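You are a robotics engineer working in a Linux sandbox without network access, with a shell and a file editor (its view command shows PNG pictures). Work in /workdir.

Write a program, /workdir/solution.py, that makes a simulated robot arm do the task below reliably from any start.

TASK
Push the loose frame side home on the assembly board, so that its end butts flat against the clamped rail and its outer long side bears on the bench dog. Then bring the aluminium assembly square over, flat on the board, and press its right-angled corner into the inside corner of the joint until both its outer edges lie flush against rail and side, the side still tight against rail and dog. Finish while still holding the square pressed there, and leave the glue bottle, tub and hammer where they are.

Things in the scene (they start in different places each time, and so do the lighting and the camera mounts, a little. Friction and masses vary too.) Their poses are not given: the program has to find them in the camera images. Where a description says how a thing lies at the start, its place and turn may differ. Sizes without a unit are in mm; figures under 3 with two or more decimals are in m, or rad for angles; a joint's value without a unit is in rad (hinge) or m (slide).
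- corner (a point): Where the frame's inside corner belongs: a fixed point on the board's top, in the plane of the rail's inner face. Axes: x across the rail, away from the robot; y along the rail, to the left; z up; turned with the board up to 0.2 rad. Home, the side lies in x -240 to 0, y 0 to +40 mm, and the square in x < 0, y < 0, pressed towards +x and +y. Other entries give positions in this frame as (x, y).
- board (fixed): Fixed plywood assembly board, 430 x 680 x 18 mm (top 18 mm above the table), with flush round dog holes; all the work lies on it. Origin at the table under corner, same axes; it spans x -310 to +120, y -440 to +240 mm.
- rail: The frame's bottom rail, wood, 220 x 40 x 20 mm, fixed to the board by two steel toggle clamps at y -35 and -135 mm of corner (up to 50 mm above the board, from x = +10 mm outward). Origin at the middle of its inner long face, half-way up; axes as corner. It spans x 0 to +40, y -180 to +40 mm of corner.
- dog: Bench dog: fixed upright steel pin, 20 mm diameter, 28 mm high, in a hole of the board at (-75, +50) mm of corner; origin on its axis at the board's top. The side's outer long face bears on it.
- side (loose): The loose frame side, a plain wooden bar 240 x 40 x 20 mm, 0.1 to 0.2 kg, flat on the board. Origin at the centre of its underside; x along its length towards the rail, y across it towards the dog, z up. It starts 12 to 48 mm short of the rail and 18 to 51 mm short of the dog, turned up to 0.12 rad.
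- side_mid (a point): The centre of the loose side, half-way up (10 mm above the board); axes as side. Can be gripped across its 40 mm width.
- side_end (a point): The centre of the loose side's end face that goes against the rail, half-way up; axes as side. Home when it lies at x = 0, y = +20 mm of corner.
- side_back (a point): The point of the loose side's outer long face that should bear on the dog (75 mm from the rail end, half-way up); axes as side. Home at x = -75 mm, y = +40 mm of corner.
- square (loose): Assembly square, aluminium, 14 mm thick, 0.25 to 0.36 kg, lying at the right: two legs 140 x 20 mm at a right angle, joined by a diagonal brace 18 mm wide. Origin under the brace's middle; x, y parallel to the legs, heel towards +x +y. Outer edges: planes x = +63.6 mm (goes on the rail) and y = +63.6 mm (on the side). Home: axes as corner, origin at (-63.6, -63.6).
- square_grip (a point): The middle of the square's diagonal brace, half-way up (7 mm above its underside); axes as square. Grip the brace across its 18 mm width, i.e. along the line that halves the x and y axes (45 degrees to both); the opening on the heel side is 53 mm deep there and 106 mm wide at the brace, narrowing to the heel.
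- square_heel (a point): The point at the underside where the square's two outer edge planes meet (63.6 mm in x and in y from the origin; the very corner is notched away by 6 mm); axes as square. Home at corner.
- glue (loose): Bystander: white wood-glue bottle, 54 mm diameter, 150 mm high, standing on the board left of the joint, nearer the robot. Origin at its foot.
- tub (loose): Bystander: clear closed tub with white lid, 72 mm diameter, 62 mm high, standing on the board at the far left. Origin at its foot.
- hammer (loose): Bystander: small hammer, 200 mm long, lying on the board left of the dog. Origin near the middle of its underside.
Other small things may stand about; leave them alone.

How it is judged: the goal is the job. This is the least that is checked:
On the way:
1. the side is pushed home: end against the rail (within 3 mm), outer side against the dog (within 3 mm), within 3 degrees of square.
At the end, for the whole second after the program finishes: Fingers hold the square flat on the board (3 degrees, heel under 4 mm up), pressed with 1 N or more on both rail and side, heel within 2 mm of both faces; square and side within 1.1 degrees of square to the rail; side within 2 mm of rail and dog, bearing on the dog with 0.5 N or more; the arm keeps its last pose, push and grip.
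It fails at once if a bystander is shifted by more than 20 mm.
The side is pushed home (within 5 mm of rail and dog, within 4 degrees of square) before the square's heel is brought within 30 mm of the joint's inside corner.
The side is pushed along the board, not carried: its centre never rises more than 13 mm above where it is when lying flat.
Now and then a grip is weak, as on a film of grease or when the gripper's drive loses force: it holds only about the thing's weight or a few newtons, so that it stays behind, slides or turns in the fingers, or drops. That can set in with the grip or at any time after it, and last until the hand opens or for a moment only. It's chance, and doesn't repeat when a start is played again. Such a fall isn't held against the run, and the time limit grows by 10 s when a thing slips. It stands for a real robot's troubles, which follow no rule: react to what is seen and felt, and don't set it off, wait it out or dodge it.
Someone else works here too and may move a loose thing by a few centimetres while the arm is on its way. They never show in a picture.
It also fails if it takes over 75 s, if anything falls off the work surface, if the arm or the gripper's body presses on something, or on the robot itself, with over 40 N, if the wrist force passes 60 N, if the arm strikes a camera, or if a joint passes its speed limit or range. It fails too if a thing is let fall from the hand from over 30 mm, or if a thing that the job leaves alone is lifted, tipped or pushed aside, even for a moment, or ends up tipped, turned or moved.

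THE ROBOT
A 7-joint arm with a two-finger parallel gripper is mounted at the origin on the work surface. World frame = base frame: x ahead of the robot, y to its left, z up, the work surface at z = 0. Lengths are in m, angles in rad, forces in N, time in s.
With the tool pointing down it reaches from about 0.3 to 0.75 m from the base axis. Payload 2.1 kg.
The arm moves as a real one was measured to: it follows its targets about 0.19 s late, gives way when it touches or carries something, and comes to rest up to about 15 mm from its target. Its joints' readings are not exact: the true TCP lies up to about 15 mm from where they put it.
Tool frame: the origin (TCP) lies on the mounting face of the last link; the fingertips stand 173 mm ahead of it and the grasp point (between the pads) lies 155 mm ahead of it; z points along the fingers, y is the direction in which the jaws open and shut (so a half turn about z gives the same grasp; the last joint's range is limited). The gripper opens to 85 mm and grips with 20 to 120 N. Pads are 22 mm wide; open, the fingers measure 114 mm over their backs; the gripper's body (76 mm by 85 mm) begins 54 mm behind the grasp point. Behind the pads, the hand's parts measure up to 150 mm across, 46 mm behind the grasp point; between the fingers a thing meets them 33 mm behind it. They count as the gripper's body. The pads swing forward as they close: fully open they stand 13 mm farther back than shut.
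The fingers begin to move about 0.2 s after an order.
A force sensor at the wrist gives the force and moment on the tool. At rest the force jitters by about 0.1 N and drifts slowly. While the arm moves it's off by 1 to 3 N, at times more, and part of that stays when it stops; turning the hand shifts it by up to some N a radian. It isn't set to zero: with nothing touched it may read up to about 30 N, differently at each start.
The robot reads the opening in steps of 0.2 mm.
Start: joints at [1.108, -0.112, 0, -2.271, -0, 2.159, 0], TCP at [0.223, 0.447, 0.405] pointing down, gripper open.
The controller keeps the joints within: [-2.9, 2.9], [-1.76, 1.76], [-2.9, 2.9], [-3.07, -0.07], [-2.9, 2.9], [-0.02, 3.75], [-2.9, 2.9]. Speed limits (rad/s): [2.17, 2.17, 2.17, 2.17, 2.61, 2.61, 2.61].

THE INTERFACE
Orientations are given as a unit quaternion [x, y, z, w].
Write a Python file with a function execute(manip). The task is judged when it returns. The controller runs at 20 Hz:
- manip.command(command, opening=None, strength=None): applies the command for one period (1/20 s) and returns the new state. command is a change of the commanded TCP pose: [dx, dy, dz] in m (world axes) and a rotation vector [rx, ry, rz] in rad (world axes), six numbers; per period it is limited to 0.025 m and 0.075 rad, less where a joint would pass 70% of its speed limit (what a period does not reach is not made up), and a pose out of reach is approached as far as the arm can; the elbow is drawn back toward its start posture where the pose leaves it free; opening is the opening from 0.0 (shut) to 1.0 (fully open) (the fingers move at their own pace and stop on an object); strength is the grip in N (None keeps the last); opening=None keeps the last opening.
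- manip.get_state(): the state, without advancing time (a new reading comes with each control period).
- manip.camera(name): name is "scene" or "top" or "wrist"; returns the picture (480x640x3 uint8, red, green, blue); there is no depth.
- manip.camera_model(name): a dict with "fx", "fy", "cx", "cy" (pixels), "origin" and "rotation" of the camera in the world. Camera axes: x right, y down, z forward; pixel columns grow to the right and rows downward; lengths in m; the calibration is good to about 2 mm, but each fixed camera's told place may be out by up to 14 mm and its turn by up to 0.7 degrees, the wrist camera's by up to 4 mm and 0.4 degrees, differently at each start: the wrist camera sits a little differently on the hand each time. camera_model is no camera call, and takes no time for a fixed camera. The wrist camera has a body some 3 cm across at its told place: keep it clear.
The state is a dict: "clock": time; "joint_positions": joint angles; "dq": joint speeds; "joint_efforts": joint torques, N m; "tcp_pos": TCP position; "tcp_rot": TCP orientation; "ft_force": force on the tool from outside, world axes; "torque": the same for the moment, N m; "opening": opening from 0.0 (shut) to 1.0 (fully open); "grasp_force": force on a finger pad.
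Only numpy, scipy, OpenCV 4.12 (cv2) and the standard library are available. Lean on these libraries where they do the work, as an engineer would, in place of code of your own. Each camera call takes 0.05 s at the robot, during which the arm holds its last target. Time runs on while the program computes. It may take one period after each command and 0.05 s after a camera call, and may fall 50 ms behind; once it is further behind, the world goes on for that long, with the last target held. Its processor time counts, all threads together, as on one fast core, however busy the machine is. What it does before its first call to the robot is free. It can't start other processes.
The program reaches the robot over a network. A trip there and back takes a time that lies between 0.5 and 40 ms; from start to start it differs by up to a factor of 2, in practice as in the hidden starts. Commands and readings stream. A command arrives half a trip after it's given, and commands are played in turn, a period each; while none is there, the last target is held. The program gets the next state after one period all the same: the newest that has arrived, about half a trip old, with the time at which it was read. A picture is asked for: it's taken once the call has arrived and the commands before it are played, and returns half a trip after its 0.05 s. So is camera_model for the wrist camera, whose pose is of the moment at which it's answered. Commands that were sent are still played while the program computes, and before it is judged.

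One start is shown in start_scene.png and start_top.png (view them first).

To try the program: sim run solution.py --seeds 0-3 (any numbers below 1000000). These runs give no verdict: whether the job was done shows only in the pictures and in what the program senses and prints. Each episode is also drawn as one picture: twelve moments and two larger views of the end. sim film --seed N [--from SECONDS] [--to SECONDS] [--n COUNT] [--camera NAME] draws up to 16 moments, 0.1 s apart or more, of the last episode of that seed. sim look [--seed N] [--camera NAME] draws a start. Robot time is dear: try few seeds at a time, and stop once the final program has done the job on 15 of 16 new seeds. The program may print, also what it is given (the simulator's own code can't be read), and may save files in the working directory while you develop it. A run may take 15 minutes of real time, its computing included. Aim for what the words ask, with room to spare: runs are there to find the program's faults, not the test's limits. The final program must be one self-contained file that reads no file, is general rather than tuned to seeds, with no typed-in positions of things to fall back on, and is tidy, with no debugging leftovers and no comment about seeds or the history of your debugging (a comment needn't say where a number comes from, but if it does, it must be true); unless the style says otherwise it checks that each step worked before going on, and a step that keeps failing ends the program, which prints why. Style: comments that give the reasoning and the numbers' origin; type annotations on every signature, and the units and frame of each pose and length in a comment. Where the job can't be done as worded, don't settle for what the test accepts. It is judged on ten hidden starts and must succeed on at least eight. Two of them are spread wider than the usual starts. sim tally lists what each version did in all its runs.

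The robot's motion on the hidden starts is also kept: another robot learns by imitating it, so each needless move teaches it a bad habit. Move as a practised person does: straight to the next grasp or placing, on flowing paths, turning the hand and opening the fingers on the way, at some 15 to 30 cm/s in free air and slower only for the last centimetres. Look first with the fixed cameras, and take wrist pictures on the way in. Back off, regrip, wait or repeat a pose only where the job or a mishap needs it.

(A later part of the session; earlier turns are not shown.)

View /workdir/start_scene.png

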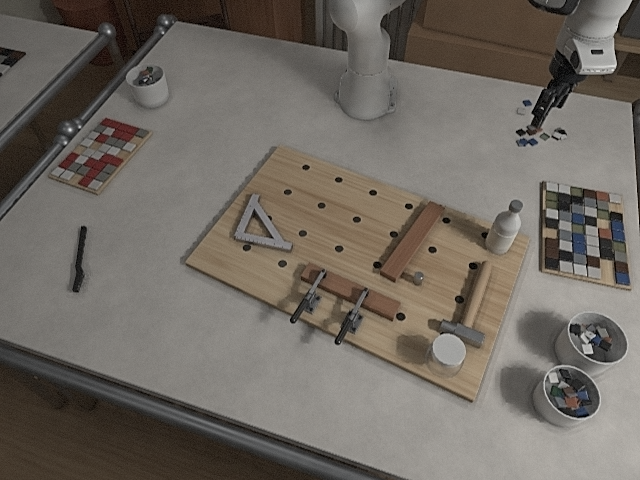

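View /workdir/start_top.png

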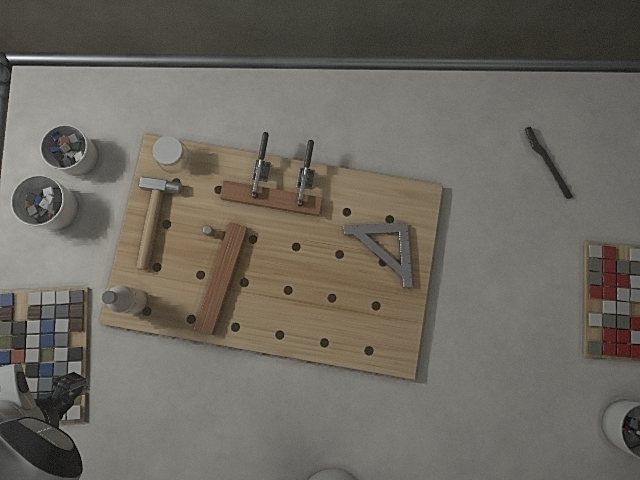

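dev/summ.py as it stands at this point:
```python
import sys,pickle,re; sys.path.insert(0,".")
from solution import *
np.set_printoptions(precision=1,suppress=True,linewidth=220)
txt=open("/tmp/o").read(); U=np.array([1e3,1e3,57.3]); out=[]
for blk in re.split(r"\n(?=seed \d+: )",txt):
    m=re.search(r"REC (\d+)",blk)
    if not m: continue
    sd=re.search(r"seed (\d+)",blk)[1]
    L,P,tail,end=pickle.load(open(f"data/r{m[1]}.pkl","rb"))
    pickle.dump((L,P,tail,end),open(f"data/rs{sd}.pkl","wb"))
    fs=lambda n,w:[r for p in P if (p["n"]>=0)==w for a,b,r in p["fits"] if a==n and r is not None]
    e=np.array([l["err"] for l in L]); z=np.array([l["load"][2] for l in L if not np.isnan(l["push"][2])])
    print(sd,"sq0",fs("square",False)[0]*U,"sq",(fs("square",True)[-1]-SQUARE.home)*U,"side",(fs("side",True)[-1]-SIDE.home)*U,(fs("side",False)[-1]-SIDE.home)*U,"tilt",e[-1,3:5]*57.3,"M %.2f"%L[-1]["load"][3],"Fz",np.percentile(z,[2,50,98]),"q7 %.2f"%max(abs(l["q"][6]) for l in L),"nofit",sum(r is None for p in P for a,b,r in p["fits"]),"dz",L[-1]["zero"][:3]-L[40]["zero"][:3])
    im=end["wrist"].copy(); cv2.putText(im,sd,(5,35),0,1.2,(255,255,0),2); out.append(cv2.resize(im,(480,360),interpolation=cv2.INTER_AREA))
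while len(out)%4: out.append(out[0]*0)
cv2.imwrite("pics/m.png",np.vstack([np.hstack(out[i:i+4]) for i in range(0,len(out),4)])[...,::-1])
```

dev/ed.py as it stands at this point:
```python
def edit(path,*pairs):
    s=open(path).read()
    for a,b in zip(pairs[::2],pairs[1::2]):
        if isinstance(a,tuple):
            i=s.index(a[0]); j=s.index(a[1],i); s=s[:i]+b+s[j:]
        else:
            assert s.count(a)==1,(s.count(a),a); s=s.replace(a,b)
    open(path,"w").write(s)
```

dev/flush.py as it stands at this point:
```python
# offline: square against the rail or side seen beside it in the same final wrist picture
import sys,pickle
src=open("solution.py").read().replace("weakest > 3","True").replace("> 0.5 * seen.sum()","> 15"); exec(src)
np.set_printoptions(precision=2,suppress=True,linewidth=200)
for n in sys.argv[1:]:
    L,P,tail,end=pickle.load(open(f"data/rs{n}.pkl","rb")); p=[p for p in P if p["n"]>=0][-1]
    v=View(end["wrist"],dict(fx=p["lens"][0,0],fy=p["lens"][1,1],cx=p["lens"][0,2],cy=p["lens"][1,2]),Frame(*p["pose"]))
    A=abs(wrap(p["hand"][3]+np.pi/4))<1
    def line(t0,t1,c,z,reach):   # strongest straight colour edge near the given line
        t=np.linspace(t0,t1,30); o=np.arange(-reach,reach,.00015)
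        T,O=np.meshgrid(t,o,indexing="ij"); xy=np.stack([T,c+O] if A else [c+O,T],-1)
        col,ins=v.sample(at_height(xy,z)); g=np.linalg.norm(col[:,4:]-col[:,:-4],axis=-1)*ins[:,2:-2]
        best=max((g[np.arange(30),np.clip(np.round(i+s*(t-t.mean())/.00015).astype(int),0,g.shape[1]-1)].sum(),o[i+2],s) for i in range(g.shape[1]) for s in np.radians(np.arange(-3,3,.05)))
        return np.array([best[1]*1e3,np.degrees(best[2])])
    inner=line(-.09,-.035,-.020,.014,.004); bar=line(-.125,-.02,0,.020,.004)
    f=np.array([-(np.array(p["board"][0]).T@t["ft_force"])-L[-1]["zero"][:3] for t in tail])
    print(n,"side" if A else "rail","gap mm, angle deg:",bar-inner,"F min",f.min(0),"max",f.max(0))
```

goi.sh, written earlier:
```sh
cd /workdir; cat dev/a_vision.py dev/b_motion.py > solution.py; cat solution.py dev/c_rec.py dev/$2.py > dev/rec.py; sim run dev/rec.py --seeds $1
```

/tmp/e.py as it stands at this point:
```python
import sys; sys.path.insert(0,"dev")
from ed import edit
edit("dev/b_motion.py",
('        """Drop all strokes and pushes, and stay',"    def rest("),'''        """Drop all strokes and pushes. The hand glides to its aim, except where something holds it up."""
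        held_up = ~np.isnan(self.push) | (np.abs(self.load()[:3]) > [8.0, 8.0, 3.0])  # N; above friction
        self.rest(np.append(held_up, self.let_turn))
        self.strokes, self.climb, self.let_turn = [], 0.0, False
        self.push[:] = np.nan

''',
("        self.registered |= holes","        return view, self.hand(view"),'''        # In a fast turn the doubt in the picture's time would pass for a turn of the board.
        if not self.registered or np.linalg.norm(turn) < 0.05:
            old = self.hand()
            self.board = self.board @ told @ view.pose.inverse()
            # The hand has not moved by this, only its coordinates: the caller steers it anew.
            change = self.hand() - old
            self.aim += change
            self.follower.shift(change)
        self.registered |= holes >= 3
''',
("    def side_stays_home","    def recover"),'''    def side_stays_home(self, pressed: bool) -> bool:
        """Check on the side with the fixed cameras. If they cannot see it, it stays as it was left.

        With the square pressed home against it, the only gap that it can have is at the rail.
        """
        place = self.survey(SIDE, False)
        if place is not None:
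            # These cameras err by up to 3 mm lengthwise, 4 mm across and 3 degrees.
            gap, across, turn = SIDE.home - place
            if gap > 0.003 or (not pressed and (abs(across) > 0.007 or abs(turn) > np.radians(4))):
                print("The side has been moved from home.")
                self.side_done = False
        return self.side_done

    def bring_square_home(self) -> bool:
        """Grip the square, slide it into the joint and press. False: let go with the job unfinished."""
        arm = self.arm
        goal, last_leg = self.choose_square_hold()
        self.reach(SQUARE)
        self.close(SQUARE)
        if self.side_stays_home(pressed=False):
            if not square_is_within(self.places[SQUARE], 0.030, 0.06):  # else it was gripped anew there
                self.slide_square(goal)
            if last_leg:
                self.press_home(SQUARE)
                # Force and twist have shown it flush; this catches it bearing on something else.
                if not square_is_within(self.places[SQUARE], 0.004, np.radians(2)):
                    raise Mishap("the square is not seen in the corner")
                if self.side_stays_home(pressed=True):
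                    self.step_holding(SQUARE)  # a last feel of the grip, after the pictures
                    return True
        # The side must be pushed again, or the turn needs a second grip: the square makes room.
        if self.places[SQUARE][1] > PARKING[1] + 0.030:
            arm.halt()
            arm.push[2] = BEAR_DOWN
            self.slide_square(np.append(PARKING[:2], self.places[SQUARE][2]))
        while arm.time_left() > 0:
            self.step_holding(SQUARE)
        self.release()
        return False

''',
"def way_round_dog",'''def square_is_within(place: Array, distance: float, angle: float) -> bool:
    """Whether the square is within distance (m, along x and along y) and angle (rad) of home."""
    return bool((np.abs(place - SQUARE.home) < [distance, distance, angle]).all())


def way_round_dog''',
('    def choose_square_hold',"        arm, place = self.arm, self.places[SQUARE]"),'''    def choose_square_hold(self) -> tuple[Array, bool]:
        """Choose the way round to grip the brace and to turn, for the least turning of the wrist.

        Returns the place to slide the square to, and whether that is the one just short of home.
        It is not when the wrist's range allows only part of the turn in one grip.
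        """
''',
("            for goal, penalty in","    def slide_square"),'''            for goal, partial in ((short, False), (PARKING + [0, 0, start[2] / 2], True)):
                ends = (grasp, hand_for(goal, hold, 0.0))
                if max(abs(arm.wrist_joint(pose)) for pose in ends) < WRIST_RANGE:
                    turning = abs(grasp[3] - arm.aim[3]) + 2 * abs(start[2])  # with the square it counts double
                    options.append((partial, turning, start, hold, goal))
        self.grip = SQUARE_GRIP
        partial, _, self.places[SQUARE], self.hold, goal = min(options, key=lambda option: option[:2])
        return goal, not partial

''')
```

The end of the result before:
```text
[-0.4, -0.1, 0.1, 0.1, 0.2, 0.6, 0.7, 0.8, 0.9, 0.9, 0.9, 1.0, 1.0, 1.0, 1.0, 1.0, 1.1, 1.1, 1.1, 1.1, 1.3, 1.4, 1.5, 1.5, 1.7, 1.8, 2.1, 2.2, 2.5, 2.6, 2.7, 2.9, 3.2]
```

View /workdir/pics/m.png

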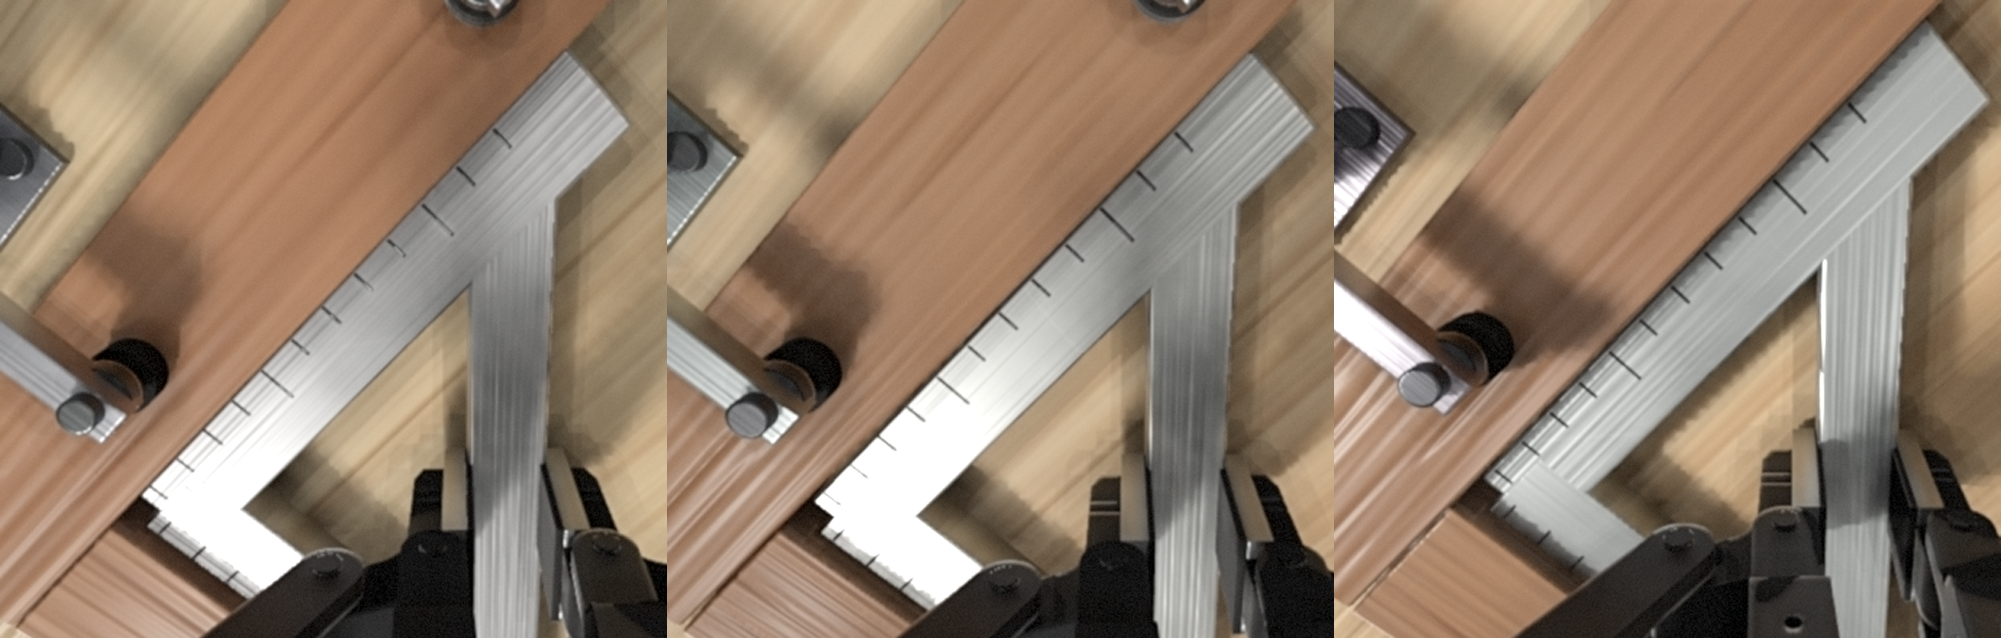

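```bash
cd /workdir; cat > dev/inj3.py <<'E'
def INJECT(manip):
    global WRIST_RANGE
    WRIST_RANGE=2.0
E
bash dev/goi.sh 5 inj3 | tee /tmp/o; python3 dev/summ.py; awk 'length>120' solution.py; python3 -m pyflakes solution.py 2>&1 | head -3; wc -l solution.py; sed -n '/^# Moving/,$p' solution.py | head -330
```

```bash
cd /workdir; sed -n '/^class Job/,$p' solution.py
```

```text
seed 5: ran (29.14 s, 0.06 s of it while the program computed)
  peaks (forces smoothed over 0.04 s; joint_speed as a share of its limit): {'wrist_N': 15.98, 'joint_speed': 0.47}
  printed:
    Done: the square is held with 8.0 N towards the rail, 8.0 N towards the side, 3.2 N down.
    reach(si)@0.3 close(si)@5.0 slide(si)@5.6 press_home(si)@6.9 reach(sq)@8.6 close(sq)@12.3 slide(sq)@13.0 reach(sq)@15.4 close(sq)@21.0 slide(sq)@21.6 press_home(sq)@23.4
    REC 37016 F after 1s [-0.5  0.2  0.4] gf 81.28902875469066
seed 5 drawn, picture: /workdir/pics/film_65_5.png
1 run
5 sq0 [  -9.5 -284.5 -159.8] sq [-0.1  0.2  0.4] side [ 0.5 -0.8 -0.4] [2.6 0.2 2.1] tilt [ 0.1 -0.9] M -0.06 Fz [-7.  -3.7  0.4] q7 1.87 nofit 0 dz [1.3 2.4 0.5]
1125 solution.py
# Moving
# ------------------------------------------------------------------------------------------------

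PERIOD = 0.05  # s
FINGER_LENGTH = 0.173  # m from the TCP to the fingertips
FULL_OPENING = 0.085  # m
HAND_AXES = np.array([0, 1, 2, 5])  # where a hand pose's entries sit in a six-axis command
HAND_DOWN = np.diag([1.0, -1.0, -1.0])  # the tool's axes in the board frame at yaw 0
# How the arm follows, fitted to test moves: aim(t - DEAD_TIME) = pose + DRAG pose' + INERTIA pose''.
DEAD_TIME, DRAG, INERTIA = 0.075, 0.14, 0.016  # s, s, s^2
# Joint friction leaves the arm some 5 mm and 1 degree off that; PID feedback takes it out.
# Along y and in rotation the arm is lighter, and a gain as high as along x makes it swing.
GAIN = np.array([0.6, 0.25, 0.5, 0.3, 0.3, 0.5])  # position, then rotation; board axes
RESET_RATE, DAMPING = 2.0, 0.08 * GAIN  # 1/s, s
RESET_LIMIT = np.array([0.004] * 3 + [0.02] * 3)  # m, rad; larger errors are lag and pass by themselves
# The fingertips give way by roughly 1.5, 2.5 and 1 mm/N along x, y and z, so these rates settle
# a force at some 2.5/s, slow enough for the arm's lag.
FORCE_RATE = np.array([0.0035, 0.006, 0.0022])  # m/s per N, board axes
TWIST_RATE = 0.08  # rad/s per N m
FORCE_LIMIT = 45.0  # N; short of the 60 N that the wrist may take


def ease(share: float | Array) -> Array:
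    """A smooth step from 0 to 1; its peak speed is 1.57 times its mean."""
    return (1 - np.cos(np.pi * np.clip(share, 0, 1))) / 2


@dataclass
class Stroke:
    """One smooth move. Strokes add up, so that a correction blends into the move under way."""
    change: Array  # of the hand pose (m, m, m, rad), board frame
    start: float  # s of commanded time
    duration: float  # s

    def progress(self, time: float) -> Array:
        return self.change * ease((time - self.start) / self.duration)


def mount_by_fingers(view: View, width: float) -> Array | None:
    """The wrist camera's true origin (m, tool frame), from where the open pads' tips show.

    The view's pose is the told one in the tool frame; width (m) is the opening. Each of three pad
    edges fixes a plane that the camera lies in. None if they do not stand out against wood.
    """
    # The pads swing on links, 13 mm back at full opening; a parabola is close to that arc.
    tip = FINGER_LENGTH - 0.013 * width * (width - 0.016) / (FULL_OPENING * (FULL_OPENING - 0.016))
    inner = np.linspace(-0.006, 0.006, 8)
    across = np.outer([-1, 1], width / 2 + np.linspace(0.002, 0.005, 4)).ravel()
    # Points on the edge, its direction, and the way off the pad: each inner edge, then the near ones.
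    edges = [(np.column_stack([inner, np.full(8, side * width / 2)]), [1, 0, 0], [0, -side, 0]) for side in (1, -1)]
    edges.append((np.column_stack([np.full(8, -0.011), across]), [0, 1, 0], [-1, 0, 0]))
    offsets = np.arange(-0.008, 0.008, 0.00017)  # m; half a pixel at the fingertips
    told = view.pose.origin
    for _ in range(3):
        planes, distances, clean = [], [], True
        for points, along, outward in edges:
            points = at_height(points, tip)
            colours, _ = view.sample(points[:, None] + np.outer(offsets, outward))
            found, strength = falling_edges(colours[..., 2] - colours[..., 0], offsets)  # grey to warm
            plane = np.cross(along, points[0] - view.pose.origin)
            planes.append(plane)
            distances.append(-np.median(found) * (plane @ outward))
            clean &= ((strength > 8) & (np.abs(found - np.median(found)) < 0.0007)).sum() >= 6
        view.pose = Frame(view.pose.axes, view.pose.origin + np.linalg.solve(planes, distances))
    # The task allows the mount 4 mm of error; much more than that is a false edge.
    return view.pose.origin if clean and np.abs(view.pose.origin - told).max() < 0.006 else None


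class Follower:
    """A model of the lagging arm, free of friction and contact: where the hand should be by now."""

    def __init__(self, clock: float, pose: Array) -> None:
        self.clock, self.pose, self.speed = clock, pose.copy(), np.zeros(4)  # s; a hand pose, its rate
        self.clocks, self.aims = np.array([clock]), pose[None].copy()  # the latest commands

    def record(self, clock: float, aim: Array) -> None:
        """Note a command that moves the aim to this hand pose in the period from clock (s)."""
        self.clocks = np.append(self.clocks[-12:], np.maximum([clock, clock + PERIOD], self.clocks[-1]))
        self.aims = np.vstack([self.aims[-12:], self.aims[-1], aim])

    def advance(self, clock: float) -> None:
        """Run the model on to clock (s)."""
        times, step = np.linspace(self.clock, clock, 2 + int((clock - self.clock) / 0.01), retstep=True)
        for aim in np.transpose([np.interp(times[1:] - DEAD_TIME, self.clocks, axis) for axis in self.aims.T]):
            self.speed += step * (aim - self.pose - DRAG * self.speed) / INERTIA
            self.pose += step * self.speed
        self.clock = clock

    def shift(self, change: Array) -> None:
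        """Move the whole motion by a change of hand pose."""
        self.pose += change
        self.aims += change

    def pin(self, axes: Array, hand: Array) -> None:
        """Put the model at rest at a hand pose along the axes marked true."""
        self.pose[axes] = self.aims[:, axes] = hand[axes]
        self.speed[axes] = 0


class Arm:
    """Leads the fingertips along strokes in the board frame, or by force along chosen axes."""

    def __init__(self, manip: Any, board: Frame, mount: Frame, wrist_model: dict[str, Any]) -> None:
        """board: the board frame in the world. mount: the wrist camera in the tool frame."""
        self.manip, self.board, self.mount, self.wrist_model = manip, board, mount, wrist_model
        self.told_mount, self.mount_origins = mount, []  # the latter as the fingers have shown them
        self.registered = False  # whether a wrist picture has tied the board to the arm's readings
        self.state = manip.get_state()
        self.aim = np.zeros(4)  # the hand pose asked for now
        self.aim = self.hand()
        self.follower = Follower(self.state["clock"], self.aim)
        self.lead = np.zeros(4)  # how far the commands have run ahead of a hand that is held up
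        self.strokes: list[Stroke] = []
        self.time = 0.0  # s of commanded time, which stands still during pictures
        self.climb = 0.0  # m/s, upward speed asked for besides the strokes
        self.error = np.zeros(6)  # position (m) and rotation vector (rad) still to go, board frame
        self.feedback = np.zeros(6)  # the proportional and derivative terms now in the commands
        self.push = np.full(3, np.nan)  # N to exert along the board's axes; NaN: follow the strokes
        self.let_turn = False  # whether the yaw gives way to the twist on the hand
        self.zero = np.zeros(4)
        self.zero = self.load()
        self.opening, self.strength = FULL_OPENING, 60.0  # m, N

    def tool(self, state: dict[str, Any] | None = None) -> Frame:
        """The tool frame in the board frame."""
        state = state or self.state
        return self.board.inverse() @ Frame.of(state["tcp_rot"], state["tcp_pos"])

    def hand(self, tool: Frame | None = None) -> Array:
        """The measured hand pose; its yaw runs on past a half turn as the wrist's does."""
        tool = tool or self.tool()
        tips = tool.origin + FINGER_LENGTH * tool.axes[:, 2]
        return np.append(tips, self.aim[3] + wrap(tool.heading() - self.aim[3]))

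    def goal(self) -> Array:
        """The hand pose at which the strokes under way will end."""
        return self.aim + sum(stroke.change - stroke.progress(self.time) for stroke in self.strokes)

    def time_left(self) -> float:
        """Seconds until the strokes under way have ended."""
        return max([stroke.start + stroke.duration - self.time for stroke in self.strokes], default=0.0)

    def width(self) -> float:
        """The measured opening (m)."""
        return self.state["opening"] * FULL_OPENING

    def load(self) -> Array:
        """What the hand exerts, less the zero: force (N, board frame) and twist about its axis (N m)."""
        force = self.board.axes.T @ self.state["ft_force"]
        twist = -self.tool().axes[:, 2] @ self.board.axes.T @ self.state["torque"]
        return -np.append(force, twist) - self.zero

    def wrist_joint(self, pose: Array) -> float:
        """The last joint's angle (rad) at a hand pose: pointing down, the arm's bearing less the yaw."""
        x, y, _ = self.board.axes @ pose[:3] + self.board.origin
        return float(np.arctan2(y, x) - self.board.heading() - pose[3])

    def add(self, change: Array, duration: float, delay: float = 0.0) -> None:
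        """Add a level stroke: change is (x, y, yaw) in m and rad, board frame; times in s."""
        self.strokes.append(Stroke(np.insert(change, 2, 0.0), self.time + delay, duration))

    def steer(self, pose: Array, duration: float) -> None:
        """Bend the strokes under way so that they end at the x, y and yaw of a hand pose."""
        self.add(np.delete(pose - self.goal(), 2), duration)

    def seek_height(self, z: float, speed: float) -> None:
        """Head for fingertip height z (m) in the next period, at up to speed (m/s), without jerks."""
        gap = z - self.aim[2]
        wanted = np.sign(gap) * min(speed, np.sqrt(2 * 0.3 * abs(gap)), abs(gap) / (2 * PERIOD))
        self.climb += np.clip(wanted - self.climb, -0.7 * PERIOD, 0.7 * PERIOD)

    def halt(self) -> None:
        """Drop all strokes and pushes. The hand glides to its aim, except where something holds it up."""
        held_up = ~np.isnan(self.push) | (np.abs(self.load()[:3]) > [8.0, 8.0, 3.0])  # N; above friction
        self.rest(np.append(held_up, self.let_turn))
        self.strokes, self.climb, self.let_turn = [], 0.0, False
        self.push[:] = np.nan

    def rest(self, axes: Array) -> None:
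        """Along the axes marked true, make the aim what the hand's pose is."""
        hand = self.hand()
        self.lead[axes] += (self.aim - hand)[axes]
        self.aim[axes] = hand[axes]
        self.follower.pin(axes, hand)
        self.error[HAND_AXES[axes]] = self.feedback[HAND_AXES[axes]] = 0

    def step(self) -> None:
        """Command one period."""
        tool, load, clock = self.tool(), self.load(), self.state["clock"]
        if np.linalg.norm(load[:3]) > FORCE_LIMIT:
            raise Failure(f"the hand met a force of {np.linalg.norm(load[:3]):.0f} N")
        elapsed = max(clock - self.follower.clock, PERIOD)
        self.follower.advance(clock)
        yielding = np.append(~np.isnan(self.push), self.let_turn)
        self.rest(yielding)

        planned = np.array([0, 0, self.climb * PERIOD, 0])
        for stroke in self.strokes:
            planned += stroke.progress(self.time + PERIOD) - stroke.progress(self.time)
        self.time += PERIOD
        self.strokes = [stroke for stroke in self.strokes if stroke.start + stroke.duration > self.time]
        by_force = np.append(np.clip(FORCE_RATE * (self.push - load[:3]), -0.03, 0.03), -TWIST_RATE * load[3])
        planned = np.where(yielding, by_force * PERIOD, planned)
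        self.aim += planned
        self.follower.record(clock, self.aim)

        # Feedback compares the hand with where its lag should have it, not with the aim.
        due = self.follower.pose
        upright = Rotation.from_euler("z", due[3]).as_matrix() @ HAND_DOWN
        error = np.append((due - self.hand(tool))[:3], Rotation.from_matrix(upright @ tool.axes.T).as_rotvec())
        feedback = GAIN * error + DAMPING * (error - self.error) / elapsed
        move = feedback - self.feedback + RESET_RATE * PERIOD * np.clip(error, -RESET_LIMIT, RESET_LIMIT)
        self.error, self.feedback = error, feedback
        # Once a push has ended its lead is taken back, or the hand would spring forward on release.
        unwound = np.where(yielding, 0.0, np.clip(0.4 * self.lead, -0.006, 0.006))
        self.lead -= unwound
        move[HAND_AXES] += planned - unwound

        # Turns are meant about the fingertips, while the robot turns about its TCP.
        shift = move[:3] - np.cross(move[3:], FINGER_LENGTH * tool.axes[:, 2])
        self.state = self.manip.command(np.append(self.board.axes @ shift, self.board.axes @ move[3:]),
                                        opening=self.opening / FULL_OPENING, strength=self.strength)

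    def look(self) -> tuple[View, Array]:
        """Take a wrist picture and correct the board's pose by it; returns it and its hand pose."""
        before = self.state
        image = self.manip.camera("wrist")
        after = self.state = self.manip.get_state()
        # The picture is about 0.06 s older than the reading that follows it.
        share = 1 - 0.06 / max(after["clock"] - before["clock"], PERIOD)
        first, second = self.tool(before), self.tool(after)
        turn = Rotation.from_matrix(second.axes @ first.axes.T).as_rotvec()
        tool = Frame(Rotation.from_rotvec(share * turn).as_matrix() @ first.axes,
                     first.origin + share * (second.origin - first.origin))
        view = View(image, self.wrist_model, self.told_mount)
        # The mount's error would go straight into the fingertips' height, so it is measured.
        if self.width() > 0.05 and (origin := mount_by_fingers(view, self.width())) is not None:
            self.mount_origins.append(origin)
            self.mount = Frame(self.mount.axes, np.median(self.mount_origins, axis=0))
        told = view.pose = tool @ self.mount
        # Boxes in the tool frame (m) around each finger and around the linkage behind them.
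        inner = self.width() / 2 - 0.004
        for box in ([(-0.015, 0.015), (inner, inner + 0.024), (0.110, 0.178)],
                    [(-0.015, 0.015), (-inner, -inner - 0.024), (0.110, 0.178)],
                    [(-0.021, 0.060), (-0.085, 0.085), (0.080, 0.126)]):
            view.hide(np.array(list(product(*box))) @ tool.axes.T + tool.origin)
        # At first the fixed cameras' errors are in the pose too; later only the drift of the arm's.
        holes = view.register(0.004, 0.005) if self.registered else view.register(0.015, 0.012)
        # In a fast turn the doubt in the picture's time would pass for a turn of the board.
        if not self.registered or np.linalg.norm(turn) < 0.05:
            old = self.hand()
            self.board = self.board @ told @ view.pose.inverse()
            # The hand has not moved by this, only its coordinates: the caller steers it anew.
            change = self.hand() - old
            self.aim += change
            self.follower.shift(change)
        self.registered |= holes >= 3
        return view, self.hand(view.pose @ self.mount.inverse())


# ------------------------------------------------------------------------------------------------
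# The job
# ------------------------------------------------------------------------------------------------

CRUISE_SPEED = 0.19  # m/s, a stroke's mean in free air, so 0.3 m/s at its peak
SLIDE_SPEED = 0.12  # m/s, a stroke's mean with a thing on the board
TURN_SPEED = 0.8  # rad/s, mean; the peak stays under the controller's 1.5 rad/s
WRIST_RANGE = 2.83  # rad; the last joint stops at 2.9
# Fingertip heights above the board, m.
CRUISE_HEIGHT = 0.095  # clears the 50 mm clamps and shows the wrist camera several holes
OVERVIEW_HEIGHT = 0.190  # shows the wrist camera both ends of the side
CLEAR_HEIGHT = 0.036  # clears side, square and the 28 mm dog
# The bottle was seen no nearer than y = 150 mm and x = -200 mm (board frame). Left of this y (m)
# the hand, 75 mm to either side, keeps its height until it is right above its target.
BOTTLE_ZONE = 0.045
BEAR_DOWN = -4.0  # N along z that keep a sliding thing flat: more than the sensor's error in motion
WEAK_GRIP = 15.0  # N on a pad; any less is too near the 11 N with which the square is pressed
PARKING = np.array([-0.130, -0.190, 0.0])  # a place where the square is clear of the side's grip
TRIES = 6  # for each of the two things


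class Mishap(Exception):
    """A step went wrong in a way that another try can mend; the message says how."""


@dataclass(frozen=True)
class Grip:
    """How a thing is held and pressed home."""
    width: float  # m between the pads when holding
    opening: float  # m between the pads on the way down
    height: float  # m, fingertips above the board
    strength: float  # N
    press: float  # N, along each of x and y
    ends_hidden: bool = False  # whether the wrist camera sees neither end of the thing from there


# These openings leave 13 mm to either side; that is the middle of the room inside the square.
SIDE_GRIP = Grip(width=0.040, opening=0.066, height=0.007, strength=60.0, press=5.0)
SQUARE_GRIP = Grip(width=0.018, opening=0.044, height=0.004, strength=80.0, press=8.0)
# For a side that lies beyond the dog, where one finger comes down next to the hammer's handle.
NARROW_GRIP = replace(SIDE_GRIP, opening=0.058, ends_hidden=True)


def hand_for(place: Array, hold: Array, z: float) -> Array:
    """The hand pose at height z (m) for a thing's place; hold is the hand's (x, y, yaw) in its frame."""
    return np.append(placed(hold[:2], place), [z, place[2] + hold[2]])


def hold_of(hand: Array, place: Array) -> Array:
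    """The hand's (x, y, yaw) in the frame of a thing at place (m, rad)."""
    return np.append(turned(hand[:2] - place[:2], -place[2]), hand[3] - place[2])


def place_of(hand: Array, hold: Array) -> Array:
    """The place of a thing that is held so at a hand pose."""
    yaw = hand[3] - hold[2]
    return np.append(hand[:2] - turned(hold[:2], yaw), yaw)


def side_is_home(place: Array, end_slack: float) -> bool:
    """Whether the side is within end_slack (m) of the rail, 2.5 mm of the dog and 2 degrees of square."""
    end, back = placed(np.array([SIDE_END, [0.045, 0.020]]), place)  # m, board frame
    return bool(abs(end[0]) < end_slack and abs(back[1] - 0.040) < 0.0025 and abs(place[2]) < np.radians(2))


def square_is_within(place: Array, distance: float, angle: float) -> bool:
    """Whether the square is within distance (m, along x and along y) and angle (rad) of home."""
    return bool((np.abs(place - SQUARE.home) < [distance, distance, angle]).all())
```

```text
class Job:
    """The task's steps, and what is known of where the two things lie."""

    def __init__(self, manip: Any) -> None:
        """Survey the board with the fixed cameras."""
        self.manip = manip
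        wrist_model, state = manip.camera_model("wrist"), manip.get_state()
        mount = (Frame.of(state["tcp_rot"], state["tcp_pos"]).inverse()
                 @ Frame.of(wrist_model["rotation"], wrist_model["origin"]))
        views = {name: self.fixed_view(name) for name in ("top", "scene")}
        rough = find_board(views["top"])
        boards = {name: register_fixed(view, rough) for name, view in views.items()}
        self.cameras = {name: views[name].pose for name in views if boards[name] is not None}  # board frame
        if not self.cameras:
            raise Failure("the board's holes cannot be made out")
        # The two cameras' mounts err independently, so their mean is the better guess.
        self.arm = Arm(manip, level_frame(*np.mean([boards[name] for name in self.cameras], axis=0)),
                       mount, wrist_model)
        self.places: dict[Thing, Array] = {}
        for thing in (SIDE, SQUARE):
            place = next((p for name in self.cameras if (p := views[name].locate(thing)) is not None), None)
            if place is None:
                raise Failure(f"the {thing.name} is not to be seen on the board")
            self.places[thing] = place
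        self.hold = np.zeros(3)  # the hand's (x, y, yaw) in the frame of the thing that it is after
        self.grip = SIDE_GRIP
        self.held_width = 0.0  # m, the opening when the fingers had closed
        self.side_done = False

    def fixed_view(self, name: str) -> View:
        """A fixed camera's picture, with its told pose in the world."""
        model = self.manip.camera_model(name)
        return View(self.manip.camera(name), model, Frame.of(model["rotation"], model["origin"]))

    def survey(self, thing: Thing, anywhere: bool) -> Array | None:
        """A thing's place by the fixed cameras; the scene camera first, as the arm hides less from it."""
        for name in reversed(self.cameras):
            view = self.fixed_view(name)
            view.pose = self.cameras[name]
            place = view.track(thing, self.places[thing])
            if place is None and anywhere:
                place = view.locate(thing)
            if place is not None:
                self.note(thing, place)
                return self.places[thing]
        return None

    def note(self, thing: Thing, place: Array) -> None:
        """Keep a new place, its yaw running on from the old one."""
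        old = self.places[thing][2]
        self.places[thing] = np.append(place[:2], old + wrap(place[2] - old))

    def reach(self, thing: Thing) -> None:
        """Bring the open fingers down around a thing in one arc, following it with the wrist camera."""
        arm, grip = self.arm, self.grip

        def target() -> Array:
            return hand_for(self.places[thing], self.hold, grip.height)

        def miss(pose: Array) -> float:
            """Level distance (m) from the target; a turn counts by its effect 60 mm from the axis."""
            off = pose - target()
            return float(np.hypot(*off[:2]) + 0.06 * abs(off[3]))

        def head_for_target() -> None:
            off = target() - arm.goal()
            arm.steer(target(), max(0.25 + np.hypot(*off[:2]) / CRUISE_SPEED, abs(off[3]) / TURN_SPEED))

        # From among the things on the board, the way to anywhere else starts straight up.
        confirmed = miss(arm.aim) < 0.006 and arm.aim[2] < grip.height + 0.004  # still around it
        if not confirmed:
            while arm.aim[2] < CLEAR_HEIGHT - 0.008:
                arm.seek_height(CRUISE_HEIGHT, 0.15)
                arm.step()
        head_for_target()

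        misses, next_look, deadline = 0, arm.time, arm.time + arm.time_left() + 6.0
        while not confirmed or arm.hand()[2] > grip.height + 0.0015:
            if arm.time > deadline:
                raise Mishap(f"the hand does not get down to the {thing.name}")
            away, hand = miss(arm.aim), arm.hand()
            if hand[2] > CLEAR_HEIGHT - 0.005:
                arm.opening = grip.opening
                arm.zero += 0.3 * arm.load()  # nothing is touched up here
            elif arm.load()[2] < -4.0:
                if hand[2] > thing.height / 2 + 0.002:
                    raise Mishap(f"a finger came down on something beside or on the {thing.name}")
                break  # the fingertips have met the board a little early

            # Pictures once the thing is in view, the last one just above it: it may yet be moved.
            if not confirmed and away < 0.06 and arm.time >= next_look:
                view, seen_from = arm.look()
                place = view.track(thing, self.places[thing], grip.ends_hidden)
                if place is not None and arm.registered:
                    self.note(thing, place)
                    confirmed = seen_from[2] < CLEAR_HEIGHT + 0.022 and miss(seen_from) < 0.010
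                    misses = 0
                elif (misses := misses + 1) >= 2 and (misses > 4 or self.survey(thing, True) is None):
                    raise Mishap(f"the wrist camera does not find the {thing.name}")
                head_for_target()
                next_look = arm.time + 0.35

            # Down a funnel whose neck opens only when the fingers are known to straddle the thing.
            gap = (grip.opening - grip.width) / 2
            if confirmed and miss(hand) < gap * (0.6 if hand[2] > CLEAR_HEIGHT - 0.008 else 0.85):
                floor = grip.height
            elif misses:
                floor = CRUISE_HEIGHT
            else:
                floor = min(CLEAR_HEIGHT - 0.004 + 1.2 * away, max(CRUISE_HEIGHT, arm.aim[2]))
            if arm.aim[1] > BOTTLE_ZONE and away > 0.015:
                floor = max(floor, arm.aim[2])
            # Down to about 4 cm/s where a finger could meet the thing's top.
            sink = np.interp(arm.aim[2], [0, 0.035, 0.1], [0.02, 0.055, 0.2])
            arm.seek_height(floor, 0.15 if floor > arm.aim[2] else sink)
            arm.step()

    def close(self, thing: Thing) -> None:
        """Close the fingers, and check that it is the thing that they hold."""
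        arm, grip = self.arm, self.grip
        arm.opening, arm.strength = 0.0, grip.strength
        widths = []
        while len(widths) < 8 or widths[-3] - widths[-1] > 0.0005:
            arm.seek_height(grip.height, 0.03)
            arm.step()
            widths.append(arm.width())
        arm.climb = 0.0
        self.held_width = arm.width()
        if abs(arm.width() + 0.002 - grip.width) > 0.004:  # a firm grip reads about 2 mm narrow
            raise Mishap(f"the fingers closed to {1000 * arm.width():.0f} mm on the {thing.name}")
        arm.push[2] = BEAR_DOWN
        if self.check_hold(thing) > 0.015:
            raise Mishap(f"the {thing.name} is gripped too far from the intended spot")

    def check_hold(self, thing: Thing) -> float:
        """See how the thing lies in the hand; returns how far (m) it has shifted there."""
        view, hand = self.arm.look()
        due = place_of(hand, self.hold)
        place = view.refine(thing, due, due if self.grip.ends_hidden else None)
        if place is None:
            raise Mishap(f"the {thing.name} is not seen where the hand should have it")
        self.places[thing], self.hold = place, hold_of(hand, place)
        return float(np.hypot(*(place - due)[:2]) + 0.06 * abs(place[2] - due[2]))

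    def step_holding(self, thing: Thing) -> None:
        """One period with a thing in the hand, feeling for a failing grip or an obstacle."""
        arm = self.arm
        arm.step()
        self.places[thing] = place_of(arm.hand(), self.hold)
        if arm.state["grasp_force"] < WEAK_GRIP or abs(arm.width() - self.held_width) > 0.003:
            raise Mishap(f"the grip on the {thing.name} gave way")
        if np.linalg.norm(arm.load()[:2]) > 22.0:
            raise Mishap(f"the {thing.name} ran into something")

    def release(self) -> None:
        """Stop pushing and open the fingers until they are clear of the thing."""
        arm, grip = self.arm, self.grip
        arm.halt()
        arm.opening = grip.opening
        for _ in range(20):
            if arm.width() > grip.width + 0.010:
                break
            arm.step()
        arm.zero += arm.load()

    def slide(self, thing: Thing, goal: Array) -> None:
        """Follow the strokes under way towards a place, checking the hold on the way and near the end."""
        arm = self.arm
        for left in [*np.arange(arm.time_left() - 1.3, 1.0, -1.3), 0.3]:  # s before the end
            while arm.time_left() > left:
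                self.step_holding(thing)
            if self.check_hold(thing) > 0.008:
                raise Mishap(f"the {thing.name} slipped in the fingers")
            arm.steer(hand_for(goal, self.hold, 0.0), max(0.3, min(left, 1.0)))

    def press_home(self, thing: Thing) -> None:
        """Close the last gap on the diagonal, and press along x and y until both stops bear."""
        arm, grip = self.arm, self.grip
        near = hand_for(thing.home - [0.003, 0.003, 0.0], self.hold, 0.0)
        arm.steer(near, 0.3 + np.linalg.norm((near - arm.goal())[:2]) / 0.06)
        while arm.time_left() > 0.1:
            self.step_holding(thing)
            # Turning has shifted the sensor's zero, so it is taken anew short of the stops. It then
            # holds the sliding friction too, and what is pressed beyond it goes into the stops.
            if (thing.home - self.places[thing])[:2].min() > 0.008:
                arm.zero += 0.3 * arm.load() * [1, 1, 0, 1]
        arm.strokes = []
        # Bearing down less now, so that it is the stops that take the push and not the board.
        arm.push[:] = grip.press, grip.press, BEAR_DOWN / 2
        track, steady = [], 0
        while steady < (6 if thing is SQUARE else 2):
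            self.step_holding(thing)
            load = arm.load()
            track.append(self.places[thing])
            if len(track) > 6 / PERIOD or (track[-1] - thing.home)[:2].max() > 0.008:
                raise Mishap(f"the {thing.name} does not come to bear on both stops")
            # The square's long edge finds the rail's direction better than any picture does. The
            # side's short end cannot, and the push on the dog would twist it, so its yaw is held.
            arm.let_turn |= thing is SQUARE and load[:2].min() > 0.5 * grip.press
            settled = (len(track) > 5 and (np.abs(track[-1] - track[-5]) < [0.0004, 0.0004, 0.002]).all()
                       and load[:2].min() > 0.75 * grip.press)
            if thing is SQUARE:
                # Touching with one end of an edge only, 60 mm from the hand, would twist by 0.5 N m.
                settled = settled and abs(load[3]) < 0.3 and -6.0 < load[2] < 0.0
            steady = steady + 1 if settled else 0
        self.check_hold(thing)

    def choose_side_hold(self) -> None:
        """Choose a grip across the side, with room for the fingers beside the other things."""
        place = self.places[SIDE]
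        if place[1] > BOTTLE_ZONE:
            # As far from the bottle as the dog allows: at home it is then 14 mm from the finger.
            self.grip, self.hold = NARROW_GRIP, np.array([0.010, 0.0, 0.0])
            return
        others = np.vstack([placed(SQUARE.rim, self.places[SQUARE]), DOG - [0.0, DOG_RADIUS]])
        others = turned(others - place[:2], -place[2])  # m, side's frame
        half = SIDE_GRIP.opening / 2 + 0.015  # m to the fingers' backs

        def room(x: float) -> float:
            return min(box_distance(others, (x - 0.012, x + 0.012, -half, half)).min(), 0.008)

        # From 28 mm behind the middle on, the wrist camera sees the tail, and so any slip lengthwise.
        along = max((-0.028, -0.045, -0.060, -0.075, -0.090), key=room)
        self.grip, self.hold = SIDE_GRIP, np.array([along, 0.0, 0.0])

    def bring_side_home(self) -> None:
        """Grip the side, slide it against rail and dog, and let go."""
        arm = self.arm
        self.choose_side_hold()
        self.reach(SIDE)
        self.close(SIDE)
        short = SIDE.home - [0.010, 0.010, 0.0]
        if (short - self.places[SIDE])[:2].max() > 0:
            delay = 0.0
            for place in [*way_round_dog(self.places[SIDE]), short]:
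                way = np.delete(hand_for(place, self.hold, 0.0) - arm.goal(), 2)
                duration = max(0.5 + np.hypot(*way[:2]) / SLIDE_SPEED, 2 * abs(way[2]) / TURN_SPEED)
                arm.add(way, duration, delay)
                delay += 0.75 * duration  # the overlap rounds each corner by a few millimetres
            self.slide(SIDE, short)
        self.press_home(SIDE)
        # With the ends unseen the lengthwise place is reckoned from afar; the force has shown contact.
        if not side_is_home(self.places[SIDE], 0.006 if self.grip.ends_hidden else 0.0025):
            raise Mishap("the side stopped short of rail or dog")
        self.release()
        self.side_done = True

    def choose_square_hold(self) -> tuple[Array, bool]:
        """Choose the way round to grip the brace and to turn, for the least turning of the wrist.

        Returns the place to slide the square to, and whether that is the one just short of home.
        It is not when the wrist's range allows only part of the turn in one grip.
        """
        arm, place = self.arm, self.places[SQUARE]
        # With 24 mm to each stop the heel is still more than 30 mm from the corner.
        short = SQUARE.home - [0.024, 0.024, 0.0]
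        options = []
        for laps, half_turns in product((-1, 0, 1), range(-2, 3)):
            start = np.append(place[:2], wrap(place[2]) + 2 * np.pi * laps)
            hold = np.array([0.0, 0.0, -np.pi / 4 + np.pi * half_turns])
            grasp = hand_for(start, hold, 0.0)
            for goal, partial in ((short, False), (PARKING + [0, 0, start[2] / 2], True)):
                ends = (grasp, hand_for(goal, hold, 0.0))
                if max(abs(arm.wrist_joint(pose)) for pose in ends) < WRIST_RANGE:
                    turning = abs(grasp[3] - arm.aim[3]) + 2 * abs(start[2])  # with the square it counts double
                    options.append((partial, turning, start, hold, goal))
        self.grip = SQUARE_GRIP
        partial, _, self.places[SQUARE], self.hold, goal = min(options, key=lambda option: option[:2])
        return goal, not partial

    def slide_square(self, goal: Array) -> None:
        """Slide the held square to a place, turning it on the way."""
        arm = self.arm
        start = self.places[SQUARE]
        via, duration, begin, end = plan_slide(start, goal)
        way = hand_for(goal, self.hold, 0.0) - arm.goal()
        arm.add(np.append(via - start[:2], 0.0), 0.7 * duration)
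        arm.add(np.append(way[:2] - (via - start[:2]), 0.0), 0.7 * duration, 0.3 * duration)
        arm.add(np.array([0.0, 0.0, way[3]]), (end - begin) * duration, begin * duration)
        self.slide(SQUARE, goal)

    def side_stays_home(self, pressed: bool) -> bool:
        """Check on the side with the fixed cameras. If they cannot see it, it stays as it was left.

        With the square pressed home against it, the only gap that it can have is at the rail.
        """
        place = self.survey(SIDE, False)
        if place is not None:
            # These cameras err by up to 3 mm lengthwise, 4 mm across and 3 degrees.
            gap, across, turn = SIDE.home - place
            if gap > 0.003 or (not pressed and (abs(across) > 0.007 or abs(turn) > np.radians(4))):
                print("The side has been moved from home.")
                self.side_done = False
        return self.side_done

    def bring_square_home(self) -> bool:
        """Grip the square, slide it into the joint and press. False: let go with the job unfinished."""
        arm = self.arm
        goal, last_leg = self.choose_square_hold()
        self.reach(SQUARE)
        self.close(SQUARE)
        if self.side_stays_home(pressed=False):
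            if not square_is_within(self.places[SQUARE], 0.030, 0.06):  # else it was gripped anew there
                self.slide_square(goal)
            if last_leg:
                self.press_home(SQUARE)
                # Force and twist have shown it flush; this catches it bearing on something else.
                if not square_is_within(self.places[SQUARE], 0.004, np.radians(2)):
                    raise Mishap("the square is not seen in the corner")
                if self.side_stays_home(pressed=True):
                    self.step_holding(SQUARE)  # a last feel of the grip, after the pictures
                    return True
        # The side must be pushed again, or the turn needs a second grip: the square makes room.
        if self.places[SQUARE][1] > PARKING[1] + 0.030:
            arm.halt()
            arm.push[2] = BEAR_DOWN
            self.slide_square(np.append(PARKING[:2], self.places[SQUARE][2]))
        while arm.time_left() > 0:
            self.step_holding(SQUARE)
        self.release()
        return False

    def recover(self, thing: Thing) -> None:
        """After a mishap: let go, and find the thing again, from higher up if need be."""
        arm = self.arm
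        self.release()
        for height in (arm.aim[2], CRUISE_HEIGHT, OVERVIEW_HEIGHT):
            while arm.aim[2] < height - 0.002:
                arm.seek_height(height, 0.2)
                arm.step()
            arm.climb = 0.0
            place = arm.look()[0].track(thing, self.places[thing])
            if place is not None:
                self.note(thing, place)
                return
        if self.survey(thing, True) is None:
            raise Failure(f"the {thing.name} is lost from sight")

    def run(self) -> None:
        """Work on the side until it is home, then on the square until it is pressed in."""
        tries = {SIDE: 0, SQUARE: 0}
        while True:
            thing = SQUARE if self.side_done else SIDE
            tries[thing] += 1
            if tries[thing] > TRIES:
                raise Failure(f"the {thing.name} is not home after {TRIES} tries")
            try:
                if thing is SIDE:
                    self.bring_side_home()
                elif self.bring_square_home():
                    return
            except Mishap as mishap:
                print(f"{self.arm.state['clock']:.1f} s: {mishap}")
                self.recover(thing)


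def execute(manip: Any) -> None:
    """Do the job; on success the arm is left holding the square pressed into the joint."""
    try:
        job = Job(manip)
        job.run()
    except Failure as failure:
        print(f"Stopped: {failure}.")
        return
    x, y, z, _ = job.arm.load()
    print(f"Done: the square is held with {x:.1f} N towards the rail, {y:.1f} N towards the side, {-z:.1f} N down.")
```

```bash
cd /workdir; cat > /tmp/e.py <<'E'
import sys; sys.path.insert(0,"dev")
from ed import edit
edit("dev/b_motion.py",
"""        near = hand_for(thing.home - [0.003, 0.003, 0.0], self.hold, 0.0)
""","""        # The stroke ends 3 mm short, unless a thing that was gripped anew lies nearer already.
        short = np.clip(self.places[thing][:2], thing.home[:2] - 0.003, thing.home[:2])
        near = hand_for(np.append(short, thing.home[2]), self.hold, 0.0)
""",
"# Along y and in rotation the arm is lighter, and a gain as high as along x makes it swing.","# The hand swings readily along y and in tilt, so the gains are lower there.",
"err by up to 3 mm","err by up to about 3 mm",
"        self.zero = np.zeros(4)\n","        self.zero = np.zeros(4)  # what load() would read with nothing touched\n",
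"        self.aim = np.zeros(4)  # the hand pose asked for now\n","        self.aim = np.zeros(4)  # the hand pose asked for now; hand() unwinds its yaw about this one\n",
"        self.strokes: list","        self.strokes: list",
"    def progress(self, time: float) -> Array:\n",'    def progress(self, time: float) -> Array:\n        """The part of the change that is made by this commanded time (s)."""\n',
"    def target() -> Array:\n",'    def target() -> Array:\n            """The hand pose for the grip, by the latest sighting."""\n',
"    def head_for_target() -> None:\n",'    def head_for_target() -> None:\n            """Add a stroke for what the strokes under way would miss the target by."""\n',
)
E
python3 /tmp/e.py; cat > dev/inj4.py <<'E'
def INJECT(manip):
    done=set(); sh=Job.step_holding
    def step_holding(j,t):
        sh(j,t)
        if t not in done and j.arm.push[0]>0 and j.arm.load()[:2].min()>0.7*j.grip.press:
            done.add(t); raise Mishap("injected slip in the press")
    Job.step_holding=step_holding
E
bash dev/goi.sh 2 inj4 | tee /tmp/o; python3 dev/summ.py; python3 dev/flush.py 2; python3 dev/show.py s2 18 30 2 | grep -v pic | cut -c1-125
```

```text
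seed 2: ran (24.13 s, 0.06 s of it while the program computed)
  peaks (forces smoothed over 0.04 s; joint_speed as a share of its limit): {'wrist_N': 11.42, 'joint_speed': 0.5}
  printed:
    7.1 s: injected slip in the press
    18.6 s: injected slip in the press
    Done: the square is held with 7.3 N towards the rail, 7.8 N towards the side, 3.4 N down.
    reach(si)@0.3 close(si)@5.0 slide(si)@5.7 press_home(si)@6.4 recover(si)@7.1 reach(si)@7.5 close(si)@7.5 press_home(si)@8.2 reach(sq)@9.8 close(sq)@13.8 slide(sq)@14.4 press_home(sq)@17.1 recover(sq)@18.6 reach(sq)@19.1 close(sq)@19.1 press_home(sq)@19.7
    REC 65732 F after 1s [-0.3  0.3  0. ] gf 81.40990376472473
seed 2 drawn, picture: /workdir/pics/film_66_2.png
1 run
2 sq0 [ -24.8 -338.4  105.1] sq [ 0.4 -0.4 -0.1] side [-0.3  0.1 -0.5] [1.4 0.5 1.3] tilt [ 0.2 -0.6] M -0.04 Fz [-6.1 -3.5  1.3] q7 1.49 nofit 0 dz [ 0.5 -0.2  0.1]
2 side gap mm, angle deg: [0.45 0.15] F min [ 7.09  7.59 -3.78] max [ 7.64  8.06 -3.21]
18.02 [-72.3 -62.5   4.4 -45.1] e [0. 0. 0.] [-0.3  0.8  0.7] F [ 1.1  0.8 -2.9] -0.05 w15.5 g81 q7 0.72 z [0.7 3.5 8.4]
18.12 [-70.  -62.5   4.4 -45. ] e [0. 0. 0.] [-0.1  0.6  0.5] F [ 1.4  1.5 -3. ] -0.10 w15.5 g81 q7 0.72 z [0.7 3.5 8.4]
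18.22 [-67.9 -62.4   4.4 -45. ] e [0. 0. 0.] [0.1 0.4 0.5] F [ 1.8  2.9 -3.1] -0.11 w15.5 g81 q7 0.73 z [0.7 3.5 8.4]
18.32 [-65.9 -62.4   4.5 -45. ] e [0. 0. 0.] [0.3 0.3 0.4] F [ 1.6  3.9 -3. ] -0.09 w15.5 g81 q7 0.73 z [0.7 3.5 8.4]
18.42 [-64.  -62.4   4.6 -44.9] e [0. 0. 0.] [0.4 0.2 0.4] F [ 2.7  5.4 -2.9] -0.11 w15.5 g81 q7 0.74 z [0.7 3.5 8.4]
18.52 [-63.2 -62.3   4.6 -44.9] e [0. 0. 0.] [0.5 0.1 0.4] F [ 4.4  5.5 -3.4] -0.09 w15.5 g81 q7 0.74 z [0.7 3.5 8.4]
18.62 [-63.1 -62.3   4.6 -44.9] e [0. 0. 0.] [ 0.5 -0.2  0. ] F [ 5.7  6.9 -3.9] -0.10 w15.5 g81 q7 0.74 z [0.7 3.5 8.4]
18.72 [-63.1 -62.3   4.7 -44.9] e [-0.  -0.  -0.1] [ 0.5 -0.5 -0. ] F [ 6.   7.  -3.8] -0.10 w15.5 g81 q7 0.74 z [0.7 3.5 8.4
18.82 [-63.2 -62.5   4.6 -44.9] e [-0.   0.1 -0.1] [ 0.5 -0.5  0. ] F [ 6.4  3.8 -7.6] -0.14 w15.5 g82 q7 0.74 z [0.7 3.5 8.4
18.92 [-63.4 -62.3   4.2 -45. ] e [0.  0.2 0. ] [ 0.3 -0.5  0.1] F [-0.1 -0.7  0.5] -0.02 w22.6 g0 q7 0.74 z [0.7 3.5 8.4]
19.11 [-65.3 -57.1   3.9 -44.7] e [ 0.7 -4.6  1.1] [-0.2 -0.7 -0.1] F [-0.7  0.2 -0.6] -0.02 w43.9 g0 q7 0.74 z [0.4 1.8 9.1]
19.21 [-65.4 -56.4   3.8 -44.7] e [ 0.8 -6.2  1.2] [-0.3 -0.7 -0.2] F [ 0.  -0.1 -0.6] -0.03 w44.1 g0 q7 0.74 z [0.4 1.8 9.1]
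19.31 [-65.4 -57.7   3.8 -44.9] e [ 0.8 -6.   1.1] [-0.3 -0.7 -0.2] F [-0.3  0.3 -0.4] -0.02 w43.5 g0 q7 0.75 z [0.4 1.8 9.1]
19.41 [-65.3 -60.    3.8 -45.3] e [ 1.  -4.5  0.7] [-0.3 -0.7 -0. ] F [-0.1  0.3  0.3] -0.02 w29.6 g0 q7 0.75 z [0.4 1.8 9.1]
19.51 [-65.7 -62.5   4.2 -45.6] e [ 1.2 -2.9  0.4] [-0.3 -0.7  0.1] F [2.6 1.2 1.4] -0.17 w15.5 g77 q7 0.75 z [0.4 1.8 9.1]
19.61 [-65.9 -63.    4.1 -45.6] e [ 2.1 -1.7 -0.1] [-0.3 -0.7 -0. ] F [ 1.4  0.3 -3.7] -0.06 w15.5 g81 q7 0.75 z [0.4 1.8 9.1
19.90 [-65.8 -63.3   4.1 -45.7] e [ 2.1 -2.   0. ] [-0.2 -0.7 -0.1] F [ 2.5  0.5 -5. ] -0.11 w15.5 g82 q7 0.76 z [0.4 1.8 9.1
20.00 [-65.8 -63.3   4.1 -45.7] e [ 2.  -1.9  0. ] [-0.2 -0.7 -0. ] F [ 2.7  0.4 -5.1] -0.08 w15.5 g82 q7 0.76 z [0.4 1.8 9.1
20.10 [-65.8 -63.3   4.1 -45.6] e [0. 0. 0.] [-0.2 -0.7 -0. ] F [ 3.1  0.5 -4.9] -0.04 w15.5 g82 q7 0.76 z [0.4 1.8 9.1]
20.20 [-65.7 -63.3   4.2 -45.5] e [0. 0. 0.] [-0.2 -0.7  0. ] F [ 3.2  0.8 -5. ] -0.03 w15.5 g82 q7 0.76 z [0.4 1.8 9.1]
20.30 [-65.6 -63.2   4.2 -45.5] e [0. 0. 0.] [-0.1 -0.7  0.1] F [ 3.7  2.3 -4.8] -0.03 w15.5 g82 q7 0.76 z [0.4 1.8 9.1]
20.40 [-65.6 -63.1   4.2 -45.4] e [0. 0. 0.] [ 0.  -0.6  0.2] F [ 3.8  3.1 -4.7] -0.02 w15.5 g82 q7 0.77 z [0.4 1.8 9.1]
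20.50 [-65.5 -62.5   4.2 -45.4] e [0. 0. 0.] [ 0.1 -0.6  0.2] F [ 4.3  3.3 -4.3] -0.02 w15.5 g82 q7 0.77 z [0.4 1.8 9.1]
20.60 [-65.5 -62.2   4.2 -45.4] e [0. 0. 0.] [ 0.2 -0.6 -0. ] F [ 4.5  5.3 -4.2] -0.03 w15.5 g82 q7 0.78 z [0.4 1.8 9.1]
20.70 [-65.5 -62.2   4.2 -45.4] e [0. 0. 0.] [ 0.3 -0.6 -0. ] F [ 4.9  6.1 -4.1] -0.04 w15.5 g82 q7 0.78 z [0.4 1.8 9.1]
20.80 [-65.4 -62.1   4.2 -45.4] e [0. 0. 0.] [ 0.4 -0.6 -0. ] F [ 5.1  7.1 -4.2] -0.04 w15.5 g81 q7 0.78 z [0.4 1.8 9.1]
20.90 [-65.4 -62.1   4.3 -45.4] e [0. 0. 0.] [ 0.4 -0.6 -0. ] F [ 5.5  7.6 -4.1] -0.04 w15.5 g81 q7 0.78 z [0.4 1.8 9.1]
21.00 [-65.4 -62.1   4.3 -45.4] e [0. 0. 0.] [ 0.4 -0.6 -0. ] F [ 5.7  7.4 -3.9] -0.05 w15.5 g81 q7 0.78 z [0.4 1.8 9.1]
21.10 [-65.4 -62.1   4.3 -45.4] e [0. 0. 0.] [ 0.4 -0.6 -0. ] F [ 5.8  7.3 -3.8] -0.04 w15.5 g81 q7 0.78 z [0.4 1.8 9.1]
21.20 [-65.3 -62.1   4.3 -45.4] e [0. 0. 0.] [ 0.3 -0.6 -0. ] F [ 6.4  7.7 -3.5] -0.04 w15.5 g81 q7 0.78 z [0.4 1.8 9.1]
21.30 [-65.3 -62.1   4.3 -45.4] e [0. 0. 0.] [ 0.3 -0.6 -0. ] F [ 6.9  7.5 -3.5] -0.04 w15.5 g81 q7 0.78 z [0.4 1.8 9.1]
21.40 [-65.3 -62.1   4.3 -45.4] e [0. 0. 0.] [ 0.3 -0.6 -0. ] F [ 6.8  7.8 -3.4] -0.04 w15.5 g81 q7 0.78 z [0.4 1.8 9.1]
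```

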